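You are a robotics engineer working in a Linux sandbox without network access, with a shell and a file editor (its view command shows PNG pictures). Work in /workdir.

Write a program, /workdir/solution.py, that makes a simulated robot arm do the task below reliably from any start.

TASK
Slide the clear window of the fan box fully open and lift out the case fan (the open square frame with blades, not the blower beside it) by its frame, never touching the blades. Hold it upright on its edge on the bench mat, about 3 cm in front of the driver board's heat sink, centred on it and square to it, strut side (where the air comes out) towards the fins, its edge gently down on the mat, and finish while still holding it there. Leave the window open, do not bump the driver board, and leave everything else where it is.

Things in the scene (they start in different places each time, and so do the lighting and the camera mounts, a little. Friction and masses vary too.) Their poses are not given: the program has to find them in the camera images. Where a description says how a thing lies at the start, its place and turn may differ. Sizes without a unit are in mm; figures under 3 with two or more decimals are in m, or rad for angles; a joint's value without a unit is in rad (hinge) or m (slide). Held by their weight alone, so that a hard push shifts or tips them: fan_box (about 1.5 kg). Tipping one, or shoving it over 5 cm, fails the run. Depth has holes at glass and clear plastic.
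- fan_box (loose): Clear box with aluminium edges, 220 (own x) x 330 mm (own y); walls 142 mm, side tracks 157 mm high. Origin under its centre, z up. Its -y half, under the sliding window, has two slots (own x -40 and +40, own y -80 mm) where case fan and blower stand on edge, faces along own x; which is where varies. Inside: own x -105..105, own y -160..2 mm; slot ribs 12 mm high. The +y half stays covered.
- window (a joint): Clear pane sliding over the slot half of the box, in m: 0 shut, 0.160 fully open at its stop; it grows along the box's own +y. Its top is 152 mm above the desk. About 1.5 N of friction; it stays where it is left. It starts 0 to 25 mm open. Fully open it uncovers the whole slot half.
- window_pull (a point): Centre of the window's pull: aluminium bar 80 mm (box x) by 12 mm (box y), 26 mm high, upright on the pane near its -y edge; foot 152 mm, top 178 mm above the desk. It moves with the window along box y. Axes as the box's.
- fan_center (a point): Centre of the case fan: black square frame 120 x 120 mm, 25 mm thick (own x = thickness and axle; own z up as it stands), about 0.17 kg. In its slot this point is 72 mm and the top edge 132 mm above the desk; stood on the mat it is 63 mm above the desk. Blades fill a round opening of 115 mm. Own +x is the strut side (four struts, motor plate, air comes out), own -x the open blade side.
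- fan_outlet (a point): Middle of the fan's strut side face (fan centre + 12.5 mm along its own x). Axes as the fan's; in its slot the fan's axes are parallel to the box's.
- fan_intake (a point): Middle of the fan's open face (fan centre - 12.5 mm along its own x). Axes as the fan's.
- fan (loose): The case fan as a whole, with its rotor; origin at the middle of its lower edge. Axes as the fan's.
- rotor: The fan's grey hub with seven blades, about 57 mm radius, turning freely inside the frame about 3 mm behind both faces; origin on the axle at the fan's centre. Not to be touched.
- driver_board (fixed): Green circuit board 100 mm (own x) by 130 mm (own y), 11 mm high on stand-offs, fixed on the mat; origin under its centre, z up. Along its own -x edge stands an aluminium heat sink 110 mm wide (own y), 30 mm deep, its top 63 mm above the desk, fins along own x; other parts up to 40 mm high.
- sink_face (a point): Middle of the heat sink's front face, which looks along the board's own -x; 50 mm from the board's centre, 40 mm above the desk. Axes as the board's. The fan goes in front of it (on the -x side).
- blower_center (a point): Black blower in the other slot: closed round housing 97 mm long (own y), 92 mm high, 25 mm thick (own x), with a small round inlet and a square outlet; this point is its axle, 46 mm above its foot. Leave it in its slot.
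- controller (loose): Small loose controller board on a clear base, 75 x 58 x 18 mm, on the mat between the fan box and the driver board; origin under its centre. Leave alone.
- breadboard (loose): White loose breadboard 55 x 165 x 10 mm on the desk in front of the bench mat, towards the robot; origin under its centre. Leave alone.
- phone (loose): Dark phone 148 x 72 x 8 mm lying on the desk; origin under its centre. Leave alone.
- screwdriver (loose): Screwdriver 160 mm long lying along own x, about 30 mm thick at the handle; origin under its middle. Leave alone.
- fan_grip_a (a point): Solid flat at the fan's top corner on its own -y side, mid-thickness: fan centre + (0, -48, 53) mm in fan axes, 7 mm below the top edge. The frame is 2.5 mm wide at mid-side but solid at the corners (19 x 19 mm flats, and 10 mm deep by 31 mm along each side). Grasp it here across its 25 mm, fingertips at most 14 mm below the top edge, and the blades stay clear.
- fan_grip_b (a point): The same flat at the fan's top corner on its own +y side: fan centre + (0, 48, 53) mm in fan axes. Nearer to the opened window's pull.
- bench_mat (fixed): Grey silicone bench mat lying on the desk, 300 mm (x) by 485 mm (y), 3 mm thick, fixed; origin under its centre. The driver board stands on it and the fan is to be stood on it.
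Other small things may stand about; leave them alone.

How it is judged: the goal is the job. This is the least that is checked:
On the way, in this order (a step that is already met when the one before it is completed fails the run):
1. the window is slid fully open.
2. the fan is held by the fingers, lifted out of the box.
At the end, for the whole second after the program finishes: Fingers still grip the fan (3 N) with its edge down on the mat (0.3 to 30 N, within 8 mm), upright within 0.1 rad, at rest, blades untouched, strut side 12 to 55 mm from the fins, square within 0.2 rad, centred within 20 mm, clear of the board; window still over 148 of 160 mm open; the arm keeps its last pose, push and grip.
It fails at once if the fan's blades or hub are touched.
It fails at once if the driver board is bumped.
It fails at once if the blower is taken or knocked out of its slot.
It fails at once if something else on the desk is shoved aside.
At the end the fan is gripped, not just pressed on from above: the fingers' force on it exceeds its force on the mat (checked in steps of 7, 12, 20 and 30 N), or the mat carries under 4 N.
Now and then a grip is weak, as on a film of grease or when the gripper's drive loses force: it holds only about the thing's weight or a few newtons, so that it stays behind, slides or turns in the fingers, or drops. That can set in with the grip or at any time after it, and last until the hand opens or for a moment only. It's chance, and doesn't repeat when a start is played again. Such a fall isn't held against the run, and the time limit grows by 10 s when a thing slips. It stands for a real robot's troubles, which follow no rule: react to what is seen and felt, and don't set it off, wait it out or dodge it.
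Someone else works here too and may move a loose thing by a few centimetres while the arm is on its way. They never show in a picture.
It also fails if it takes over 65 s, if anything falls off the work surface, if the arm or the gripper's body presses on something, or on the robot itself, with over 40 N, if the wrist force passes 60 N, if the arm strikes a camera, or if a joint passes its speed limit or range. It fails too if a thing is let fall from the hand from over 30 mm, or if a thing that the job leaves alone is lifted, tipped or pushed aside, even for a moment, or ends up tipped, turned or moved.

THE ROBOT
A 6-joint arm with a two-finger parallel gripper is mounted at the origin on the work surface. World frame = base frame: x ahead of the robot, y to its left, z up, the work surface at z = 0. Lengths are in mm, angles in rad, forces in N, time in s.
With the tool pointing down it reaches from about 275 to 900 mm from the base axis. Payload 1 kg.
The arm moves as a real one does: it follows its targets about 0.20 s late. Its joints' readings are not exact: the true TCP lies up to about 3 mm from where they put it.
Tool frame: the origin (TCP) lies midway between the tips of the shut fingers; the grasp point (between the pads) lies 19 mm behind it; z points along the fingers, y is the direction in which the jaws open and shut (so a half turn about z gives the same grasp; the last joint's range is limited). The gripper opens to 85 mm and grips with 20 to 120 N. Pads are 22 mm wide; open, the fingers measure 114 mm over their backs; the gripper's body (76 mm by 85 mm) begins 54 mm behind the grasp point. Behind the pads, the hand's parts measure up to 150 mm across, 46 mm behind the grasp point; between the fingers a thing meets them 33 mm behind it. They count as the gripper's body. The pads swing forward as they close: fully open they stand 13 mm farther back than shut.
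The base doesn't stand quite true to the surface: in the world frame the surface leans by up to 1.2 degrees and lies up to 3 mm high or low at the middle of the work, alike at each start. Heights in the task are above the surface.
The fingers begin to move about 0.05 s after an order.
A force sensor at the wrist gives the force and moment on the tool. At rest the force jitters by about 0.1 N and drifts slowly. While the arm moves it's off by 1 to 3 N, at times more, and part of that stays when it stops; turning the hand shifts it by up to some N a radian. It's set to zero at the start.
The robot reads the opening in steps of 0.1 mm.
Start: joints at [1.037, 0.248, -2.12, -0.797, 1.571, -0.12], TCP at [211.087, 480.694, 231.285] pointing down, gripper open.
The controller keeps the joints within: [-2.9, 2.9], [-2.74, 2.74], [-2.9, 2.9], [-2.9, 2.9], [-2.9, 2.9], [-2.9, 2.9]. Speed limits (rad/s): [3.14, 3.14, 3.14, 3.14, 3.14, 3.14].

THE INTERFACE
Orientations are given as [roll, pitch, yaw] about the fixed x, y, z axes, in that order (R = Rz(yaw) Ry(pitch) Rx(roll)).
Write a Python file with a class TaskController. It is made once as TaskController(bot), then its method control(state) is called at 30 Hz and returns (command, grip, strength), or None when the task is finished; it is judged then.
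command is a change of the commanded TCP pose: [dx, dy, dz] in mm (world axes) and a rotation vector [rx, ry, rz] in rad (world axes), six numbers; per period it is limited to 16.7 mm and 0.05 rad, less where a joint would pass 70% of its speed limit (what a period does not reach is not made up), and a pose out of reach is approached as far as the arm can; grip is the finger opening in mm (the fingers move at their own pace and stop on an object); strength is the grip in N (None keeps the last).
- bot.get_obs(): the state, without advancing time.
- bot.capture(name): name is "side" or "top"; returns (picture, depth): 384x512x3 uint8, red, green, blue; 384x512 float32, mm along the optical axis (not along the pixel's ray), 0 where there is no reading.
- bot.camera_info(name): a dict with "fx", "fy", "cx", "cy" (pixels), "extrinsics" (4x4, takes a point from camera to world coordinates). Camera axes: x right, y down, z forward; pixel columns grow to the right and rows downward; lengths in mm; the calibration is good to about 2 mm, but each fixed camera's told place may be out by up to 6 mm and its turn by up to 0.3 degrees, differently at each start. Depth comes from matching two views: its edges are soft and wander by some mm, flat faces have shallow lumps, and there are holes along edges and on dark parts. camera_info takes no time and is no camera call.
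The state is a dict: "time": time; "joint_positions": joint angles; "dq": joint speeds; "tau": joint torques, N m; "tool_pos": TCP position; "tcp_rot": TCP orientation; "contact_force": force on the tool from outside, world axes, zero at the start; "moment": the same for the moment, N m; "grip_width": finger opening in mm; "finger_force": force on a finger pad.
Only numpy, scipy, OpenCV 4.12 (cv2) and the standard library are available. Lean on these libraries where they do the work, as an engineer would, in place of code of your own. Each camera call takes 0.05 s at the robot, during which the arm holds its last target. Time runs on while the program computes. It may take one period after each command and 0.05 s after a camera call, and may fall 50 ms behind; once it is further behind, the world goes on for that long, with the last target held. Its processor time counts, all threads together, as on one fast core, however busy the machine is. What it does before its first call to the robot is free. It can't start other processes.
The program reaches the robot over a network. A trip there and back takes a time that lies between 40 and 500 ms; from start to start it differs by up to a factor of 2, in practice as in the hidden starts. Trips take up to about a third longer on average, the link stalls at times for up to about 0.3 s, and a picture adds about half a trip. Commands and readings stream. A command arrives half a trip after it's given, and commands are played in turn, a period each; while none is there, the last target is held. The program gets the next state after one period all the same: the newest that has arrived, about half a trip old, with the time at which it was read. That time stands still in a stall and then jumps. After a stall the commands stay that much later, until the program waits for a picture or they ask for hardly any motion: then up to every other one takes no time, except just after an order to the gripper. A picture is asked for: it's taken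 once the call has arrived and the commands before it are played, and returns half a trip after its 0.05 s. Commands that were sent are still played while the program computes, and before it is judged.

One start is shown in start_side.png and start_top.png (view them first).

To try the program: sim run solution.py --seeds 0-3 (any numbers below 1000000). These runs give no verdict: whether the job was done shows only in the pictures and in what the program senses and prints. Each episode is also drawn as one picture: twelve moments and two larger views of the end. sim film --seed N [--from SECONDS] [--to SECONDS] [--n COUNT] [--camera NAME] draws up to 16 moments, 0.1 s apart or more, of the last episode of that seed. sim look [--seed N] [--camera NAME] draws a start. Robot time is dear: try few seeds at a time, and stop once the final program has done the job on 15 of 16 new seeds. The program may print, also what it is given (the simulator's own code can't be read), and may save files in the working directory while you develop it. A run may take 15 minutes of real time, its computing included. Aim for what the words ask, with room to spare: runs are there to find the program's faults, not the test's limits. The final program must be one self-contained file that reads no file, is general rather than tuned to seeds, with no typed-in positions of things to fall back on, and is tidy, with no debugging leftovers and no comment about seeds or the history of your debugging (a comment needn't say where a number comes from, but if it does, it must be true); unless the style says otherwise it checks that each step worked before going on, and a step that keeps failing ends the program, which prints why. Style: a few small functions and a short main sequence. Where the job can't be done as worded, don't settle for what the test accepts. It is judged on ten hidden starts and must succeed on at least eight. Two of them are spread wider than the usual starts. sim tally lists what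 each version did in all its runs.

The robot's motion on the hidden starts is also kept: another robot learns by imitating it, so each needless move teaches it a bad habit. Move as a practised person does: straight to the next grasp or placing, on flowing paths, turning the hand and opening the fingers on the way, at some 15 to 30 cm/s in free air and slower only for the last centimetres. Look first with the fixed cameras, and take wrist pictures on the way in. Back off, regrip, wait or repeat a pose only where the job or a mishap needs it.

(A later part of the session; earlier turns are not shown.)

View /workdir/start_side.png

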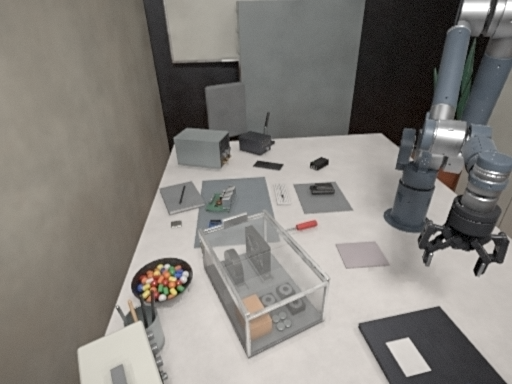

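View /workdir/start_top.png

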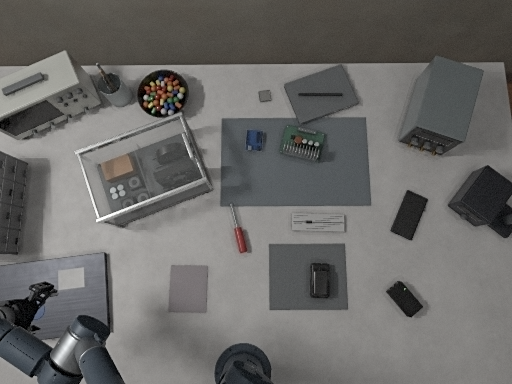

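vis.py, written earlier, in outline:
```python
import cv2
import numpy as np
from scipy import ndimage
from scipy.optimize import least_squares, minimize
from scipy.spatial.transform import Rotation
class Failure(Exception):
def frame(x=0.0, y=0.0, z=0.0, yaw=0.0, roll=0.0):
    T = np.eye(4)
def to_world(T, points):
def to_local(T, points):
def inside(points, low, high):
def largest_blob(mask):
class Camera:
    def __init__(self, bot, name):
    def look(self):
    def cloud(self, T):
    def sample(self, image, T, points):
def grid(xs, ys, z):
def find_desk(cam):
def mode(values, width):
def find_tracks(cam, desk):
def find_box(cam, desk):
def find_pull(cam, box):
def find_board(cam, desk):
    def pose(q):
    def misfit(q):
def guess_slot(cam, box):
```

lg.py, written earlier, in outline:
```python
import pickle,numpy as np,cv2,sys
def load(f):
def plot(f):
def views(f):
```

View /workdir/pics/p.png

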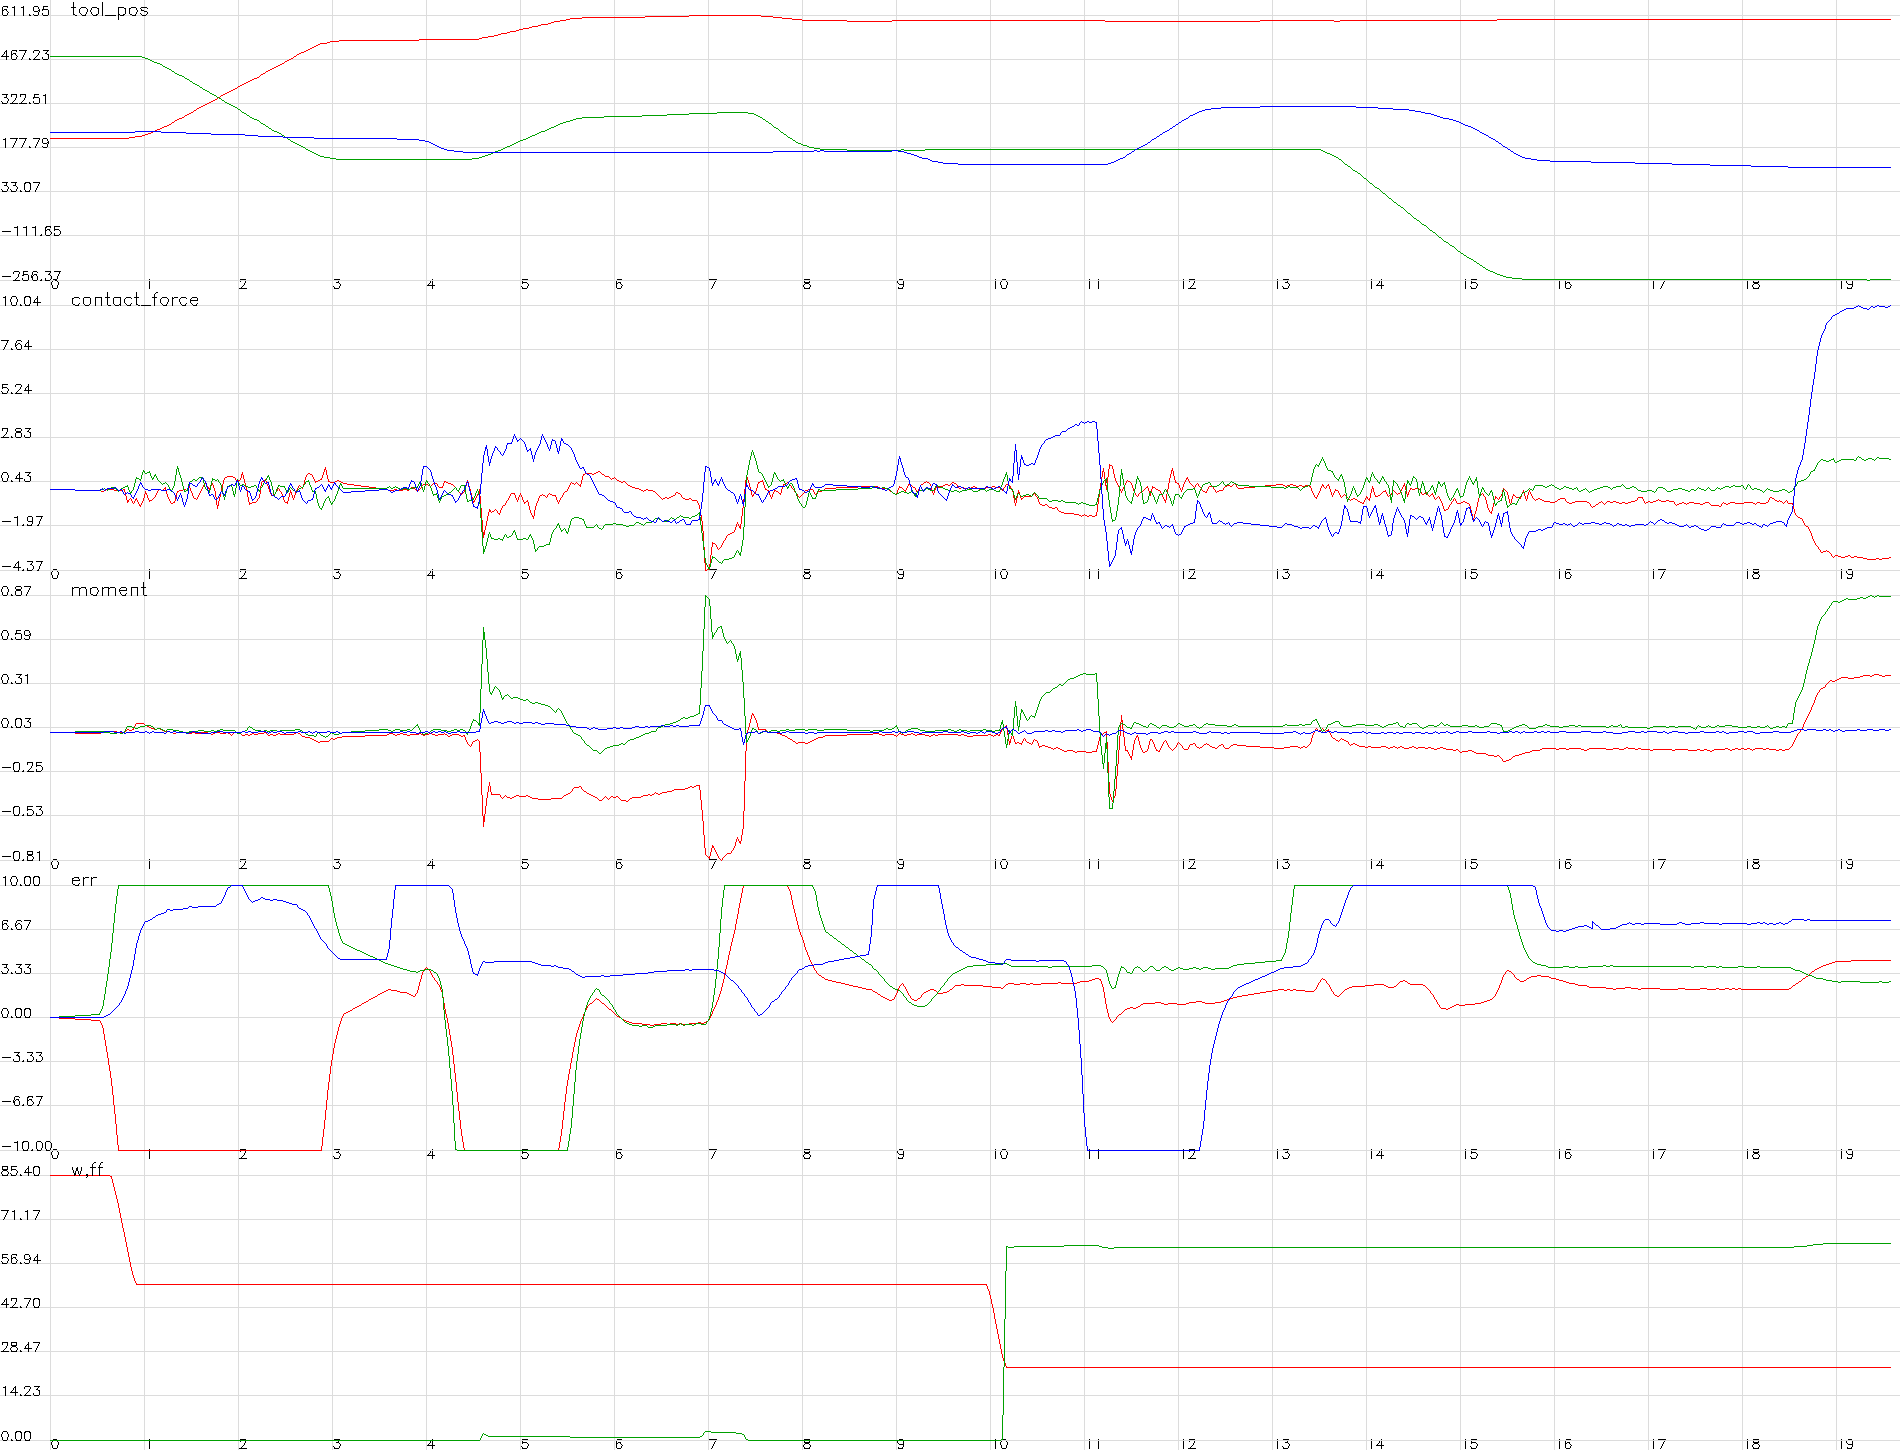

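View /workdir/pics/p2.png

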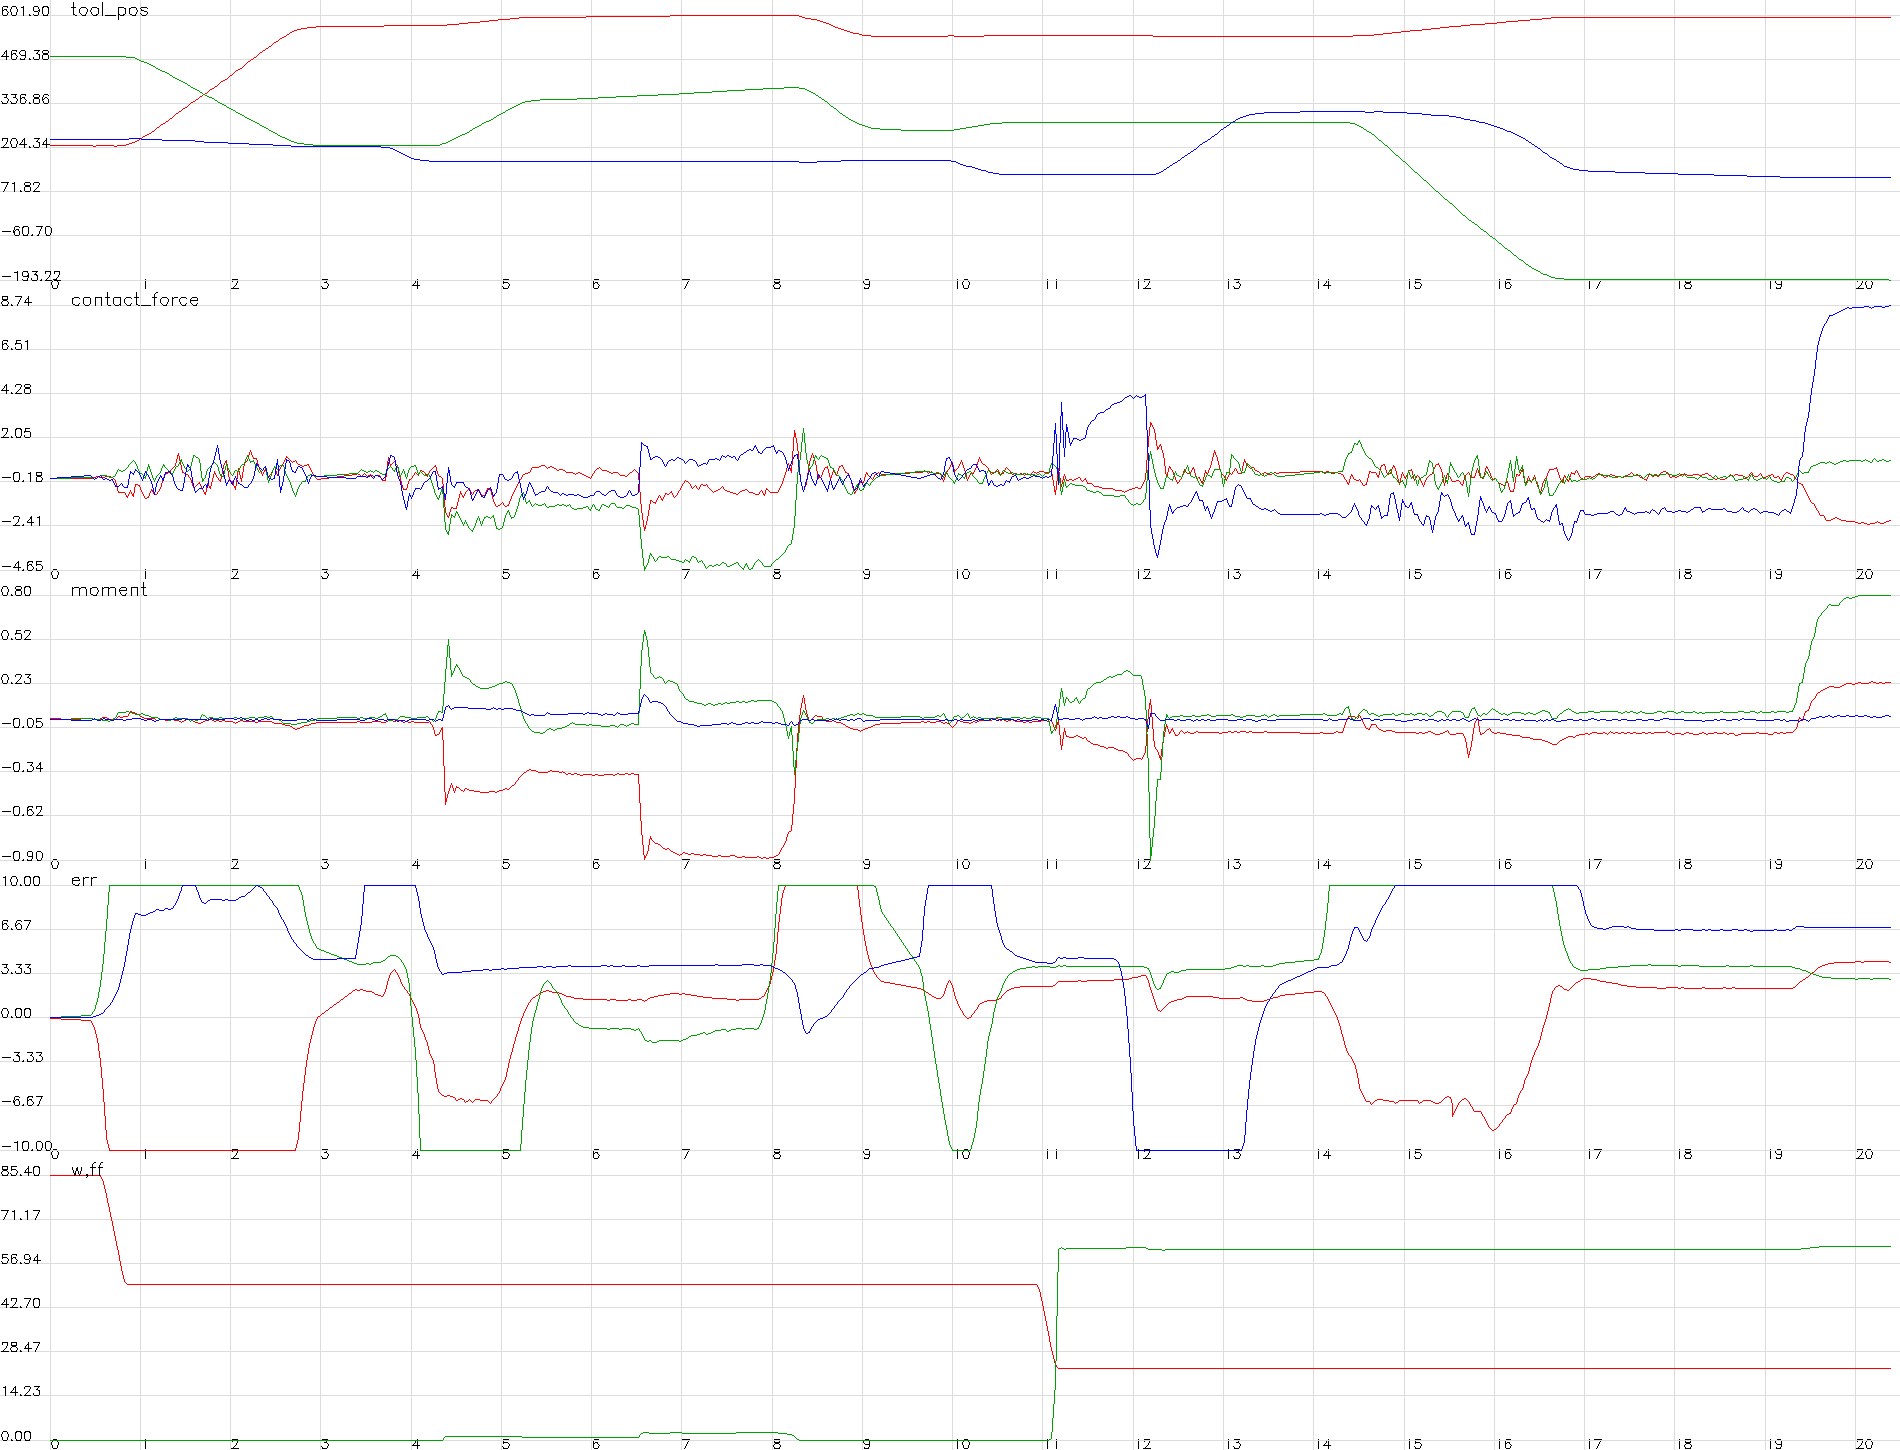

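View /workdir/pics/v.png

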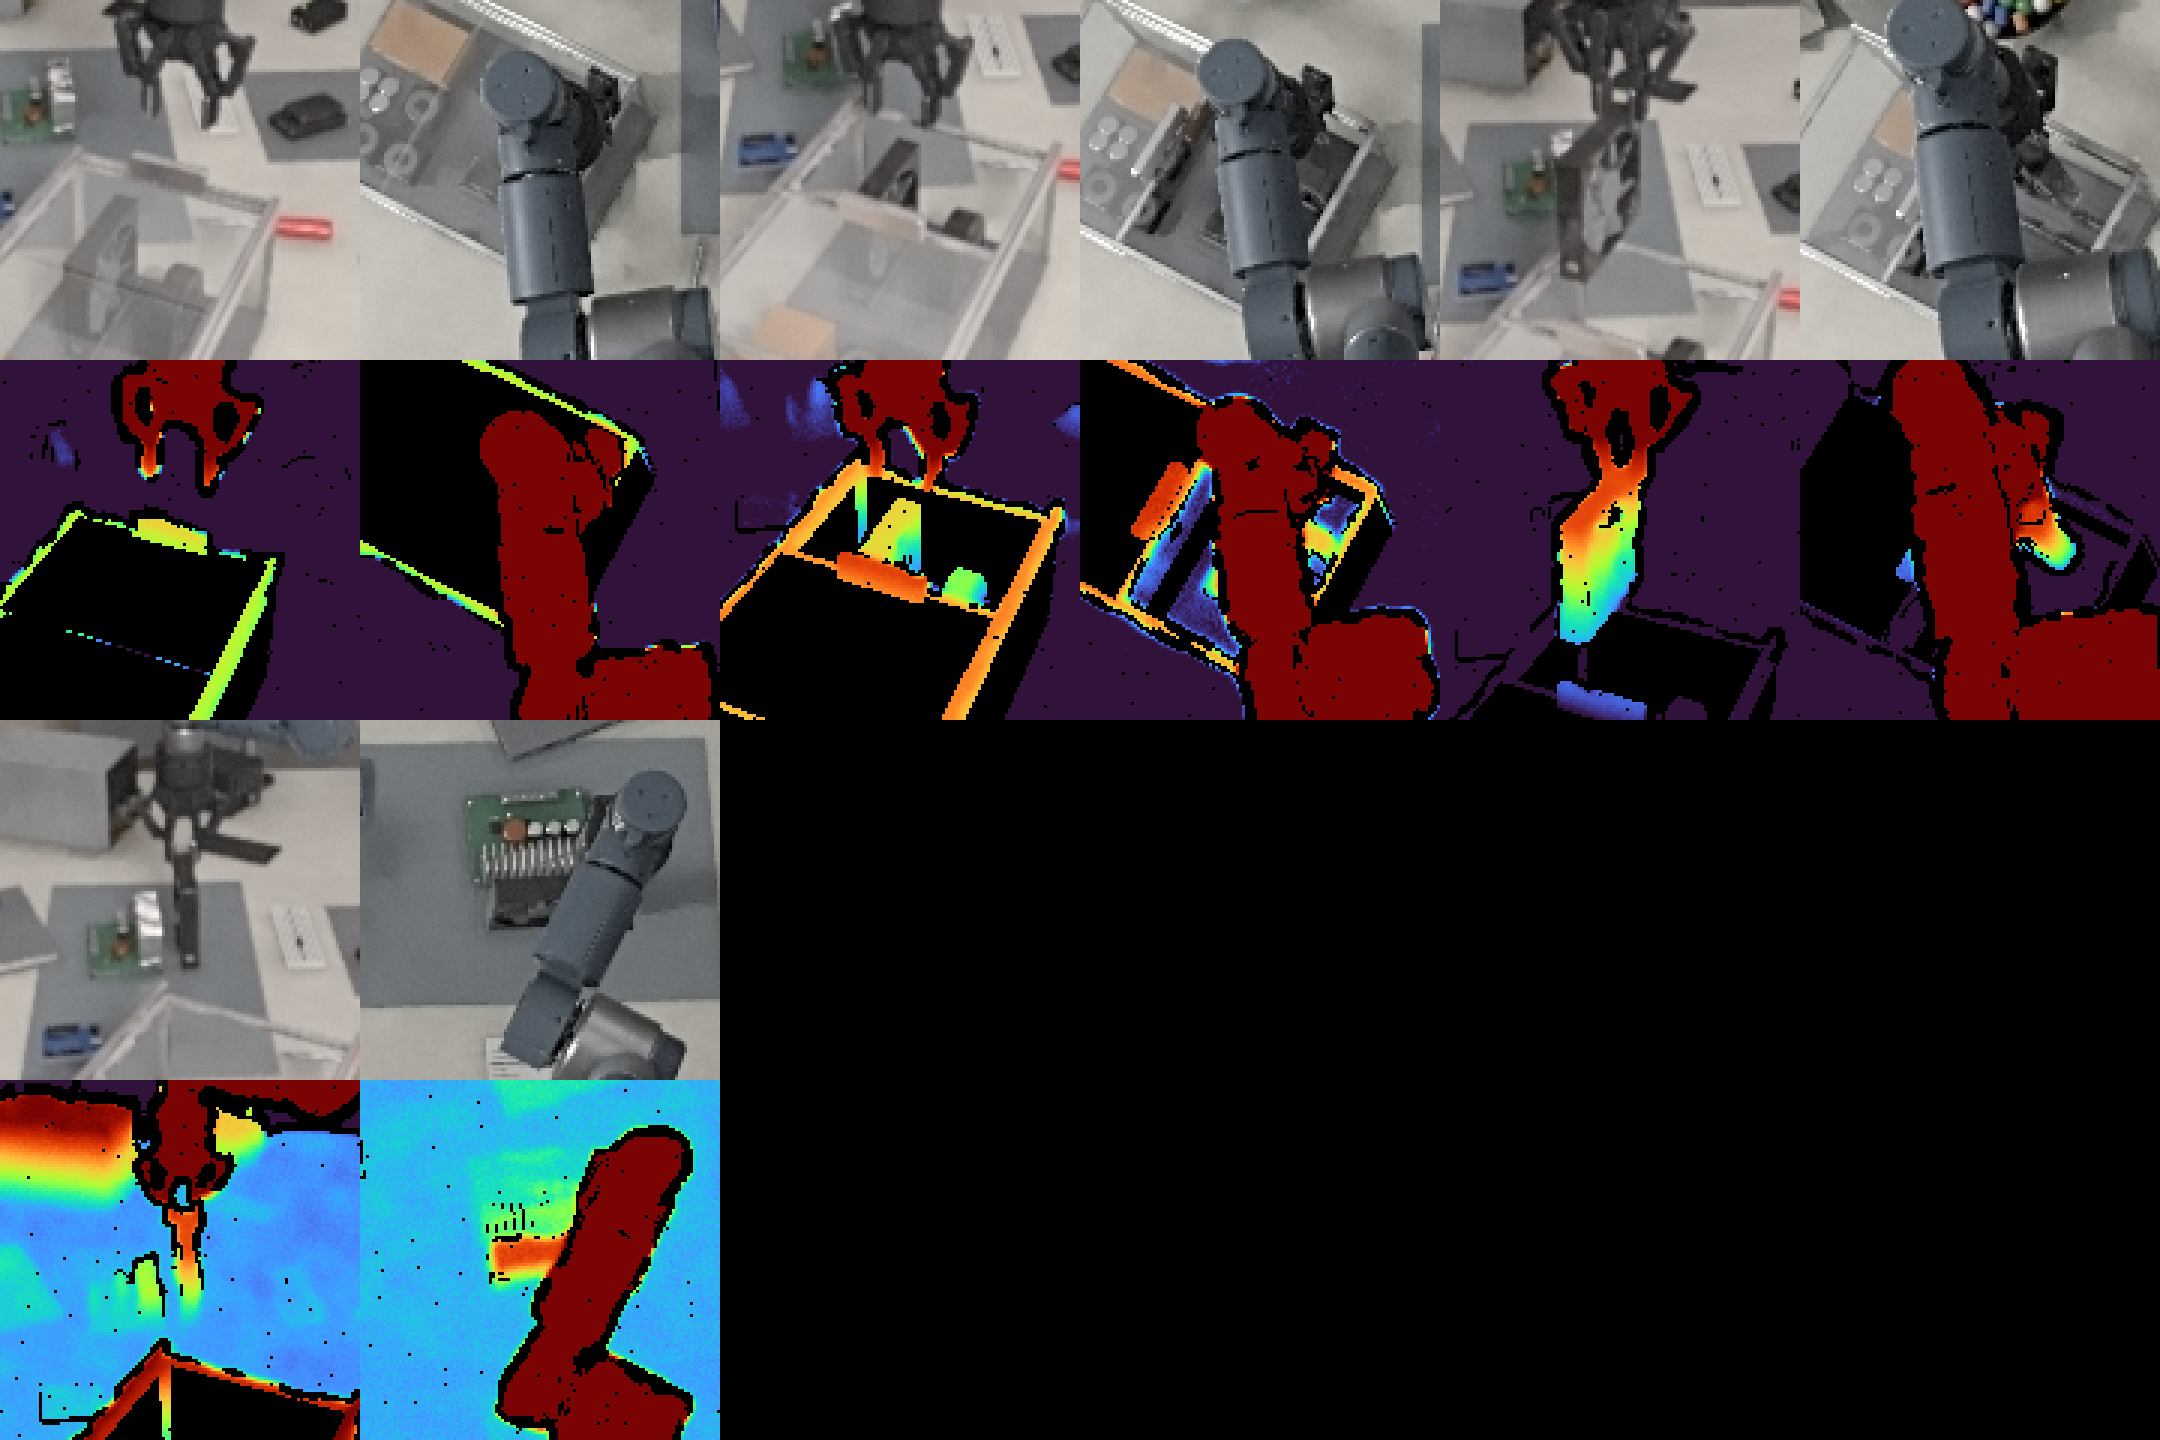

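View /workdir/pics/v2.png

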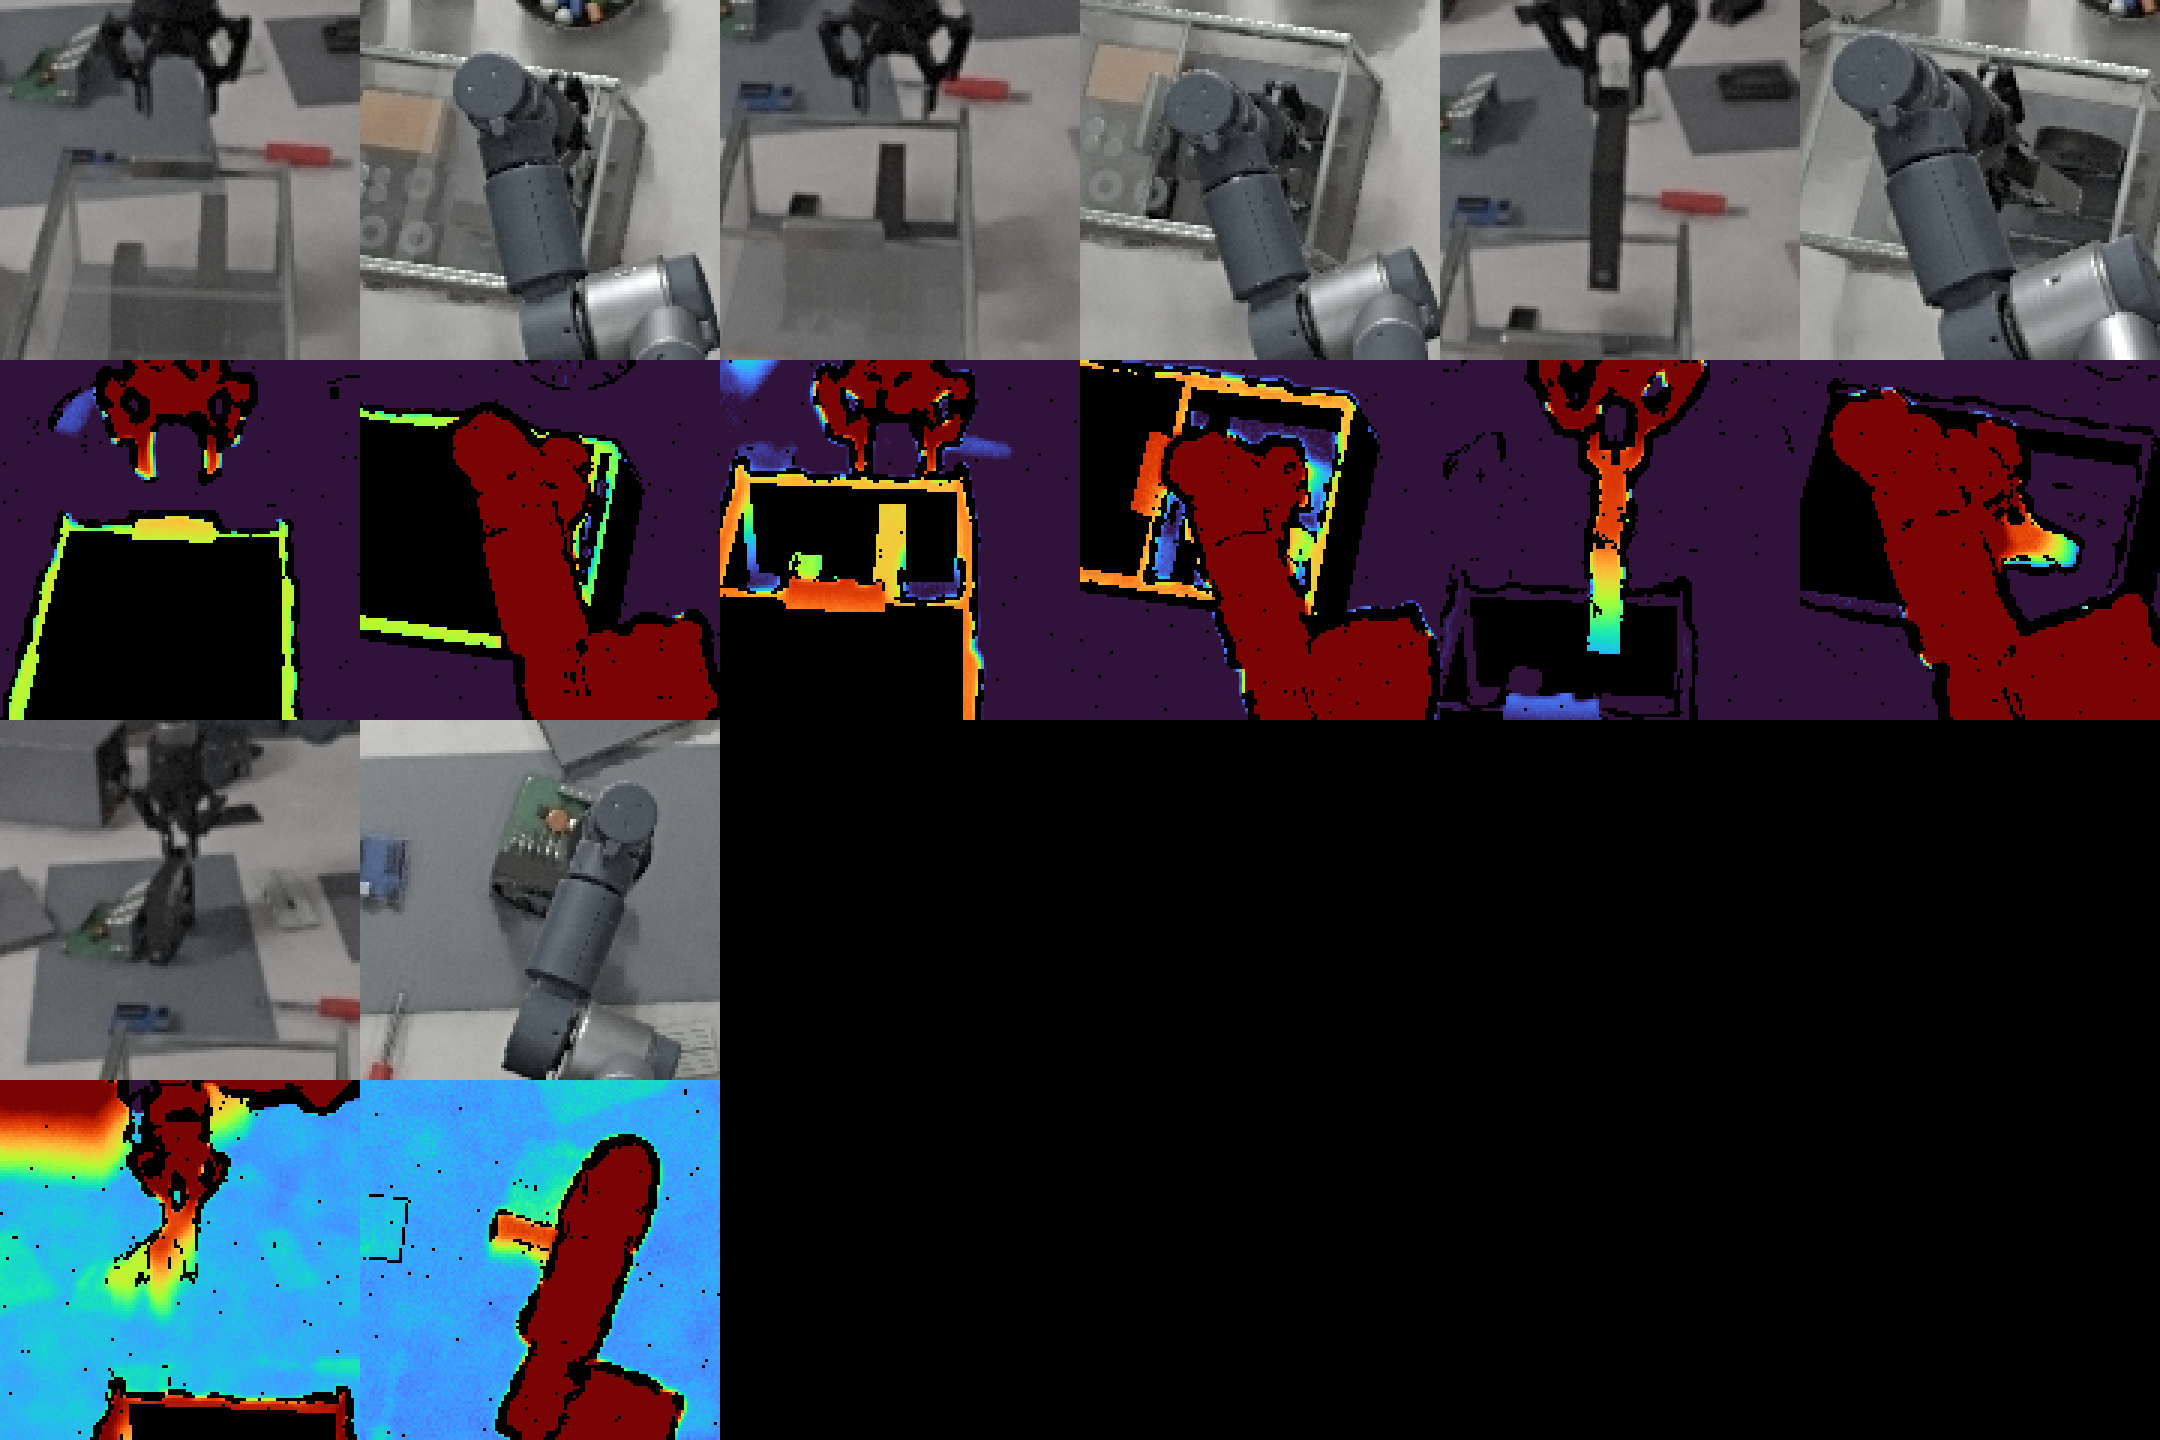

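```bash
cd /workdir; cat >> vis.py <<'E'


def fit_fan(cams, guess, tilts=(0.0,)):
    p = np.vstack([inside(cam.cloud(guess), [-25, -150, -115], [25, 90, 70]) for cam in cams])
    p = p[np.hypot(p[:,1]+49,p[:,2]-65)>22]
    def pose(q):
        return frame(q[0], q[1]-49, q[2]+54, 0, q[3]) @ frame(0,49,-54)
    def res(q):
        return (abs(to_local(pose(q), p)) - [12.5,60,60]).max(1)
    fits=[least_squares(res,[0,0,0,t],loss='arctan',f_scale=4,x_scale=[1,1,1,.015],max_nfev=20) for t in tilts]
    for f in fits: print('   ',len(p),f.x,round(f.cost),(abs(f.fun)<3).sum())
    return p
E
cat > v5.py <<'E'
from vis import *
from lg import *
def cam(x):
    n,st,(rgb,d),i=x
    class B:
        camera_info=lambda s,n:i
        capture=lambda s,n:(rgb,d)
    c=Camera(B(),n);c.look();T=frame(*st['tool_pos']);T[:3,:3]=Rotation.from_euler('xyz',st['tcp_rot']).as_matrix();return c,T
if __name__=='__main__':
  RR=[]
  for f in('296160','278380'):
    P=load(f)['pics'];R=[]
    for k in (4,6,8,9):
        c,T=cam(P[k]);g=T@np.linalg.inv(frame(0,-49,54+(44 if k==4 else 0),np.pi/2,np.pi));print(f,k);p=fit_fan([c],g,(0,-.4,-.8))
        im=np.zeros((480,480,3),'u1');col=cv2.applyColorMap(np.clip(p[:,0]*5+128,0,255).astype('u1'),cv2.COLORMAP_TURBO)
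        for a,cc in zip(p,col): cv2.circle(im,(int(280+2*a[1]),int(200-2*a[2])),2,cc.ravel().tolist(),-1)
        cv2.rectangle(im,(160,80),(400,320),(255,255,255));R.append(im)
    RR.append(np.hstack(R))
  cv2.imwrite('pics/c.png',np.vstack(RR))
E
python3 v5.py
```

View /workdir/pics/c.png

```text
296160 4
    241 [ 1.232 -4.849 -4.063  0.033] 1091 132
    241 [  2.473 -33.674   1.253  -0.046] 1024 136
    241 [  2.501 -35.488   0.982  -0.042] 1027 135
296160 6
    1127 [  3.965 -10.584  -3.688   0.001] 4420 729
    1127 [  3.965 -10.584  -3.688   0.001] 4420 729
    1127 [ 4.758 62.437  5.623 -0.98 ] 6791 482
296160 8
    414 [ -4.201 -10.703  -3.312  -0.019] 2451 191
    414 [ -4.206 -10.719  -3.309  -0.019] 2451 192
    414 [ -4.228 -10.745  -3.284  -0.019] 2452 193
296160 9
    713 [ 4.509 27.443 -1.692  0.003] 4307 331
    713 [ 4.522 27.479 -1.657  0.003] 4307 334
    713 [ 4.522 91.357 -4.304 -1.421] 4943 280
278380 4
    254 [3.394 7.502 1.53  0.002] 745 196
    254 [3.364 7.459 1.531 0.002] 745 196
    254 [ 0.543 73.978 -3.399 -1.582] 1179 150
278380 6
    643 [ 3.106 -9.211  1.164 -0.016] 1940 500
    643 [ 3.106 -9.211  1.164 -0.016] 1940 500
    643 [ 3.106 -9.211  1.164 -0.016] 1940 500
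278380 8
    589 [  0.36  -10.488  -4.997   0.051] 3204 294
    589 [  0.359 -10.487  -4.996   0.051] 3204 294
    589 [ 1.345 43.911  0.671 -0.9  ] 4561 185
278380 9
    686 [-1.894 34.112 -2.609 -0.064] 5067 230
    686 [-1.86  33.994 -2.715 -0.063] 5067 230
    686 [ -0.462  -8.208 -19.424  -0.464] 6715 113
```

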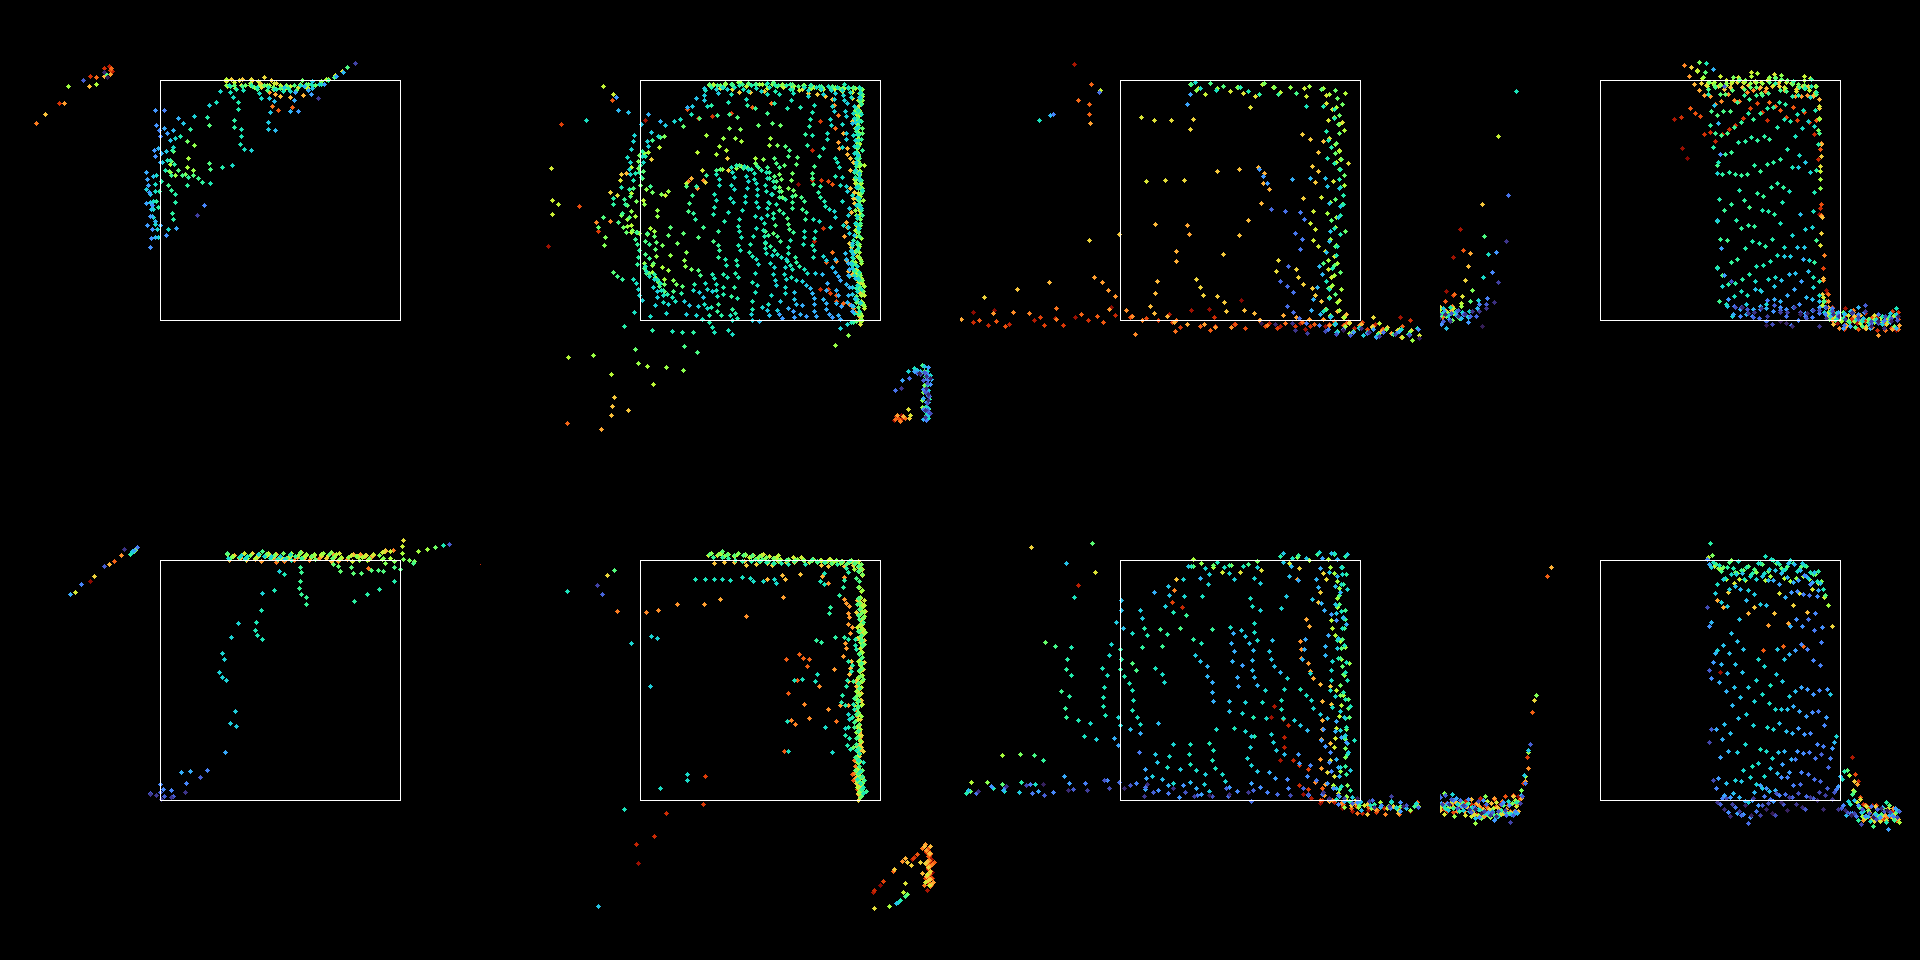

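```bash
cd /workdir; cat > v6.py <<'E'
from v5 import *
RR=[]
for f,slot in(('296160',40),('278380',-40)):
    P=load(f)['pics']
    for k in (4,6):
        c,T=cam(P[k]);box=find_box(c,find_desk(c));p=inside(c.cloud(box),[-90,-200,60],[90,200,330]);t=to_local(box,T[:3,3]);print(t)
        im=np.zeros((680,1000,3),'u1');col=cv2.applyColorMap(np.clip((p[:,0]-slot)*3+128,0,255).astype('u1'),cv2.COLORMAP_TURBO)
        X=lambda y,z:(int(500+2.5*y),int(830-2.5*z))
        for a,cc in zip(p,col): cv2.circle(im,X(*a[1:]),1,cc.ravel().tolist(),-1)
        cv2.rectangle(im,X(-165,0),X(165,142),(255,255,255));cv2.rectangle(im,X(-140,12),X(-20,132 if k==4 else 330),(255,255,255));cv2.circle(im,X(*t[1:]),5,(255,255,255))
        if k==4: im[:250]=c.sample(c.rgb,box,grid(slot+np.arange(-50,50,.4),np.arange(-200,200,.4),132)).transpose(1,0,2)[...,::-1];cv2.line(im,X(-140,330),X(-140,200),(0,0,255))
        RR.append(im)
cv2.imwrite('pics/c.png',np.vstack([np.hstack(RR[:2]),np.hstack(RR[2:])]))
E
python3 v6.py
```

View /workdir/pics/c.png

```text
[  43.173 -124.705  171.268]
[  42.678 -121.51   315.626]
[ -39.532 -144.544  166.64 ]
[ -40.912 -121.601  311.211]
```

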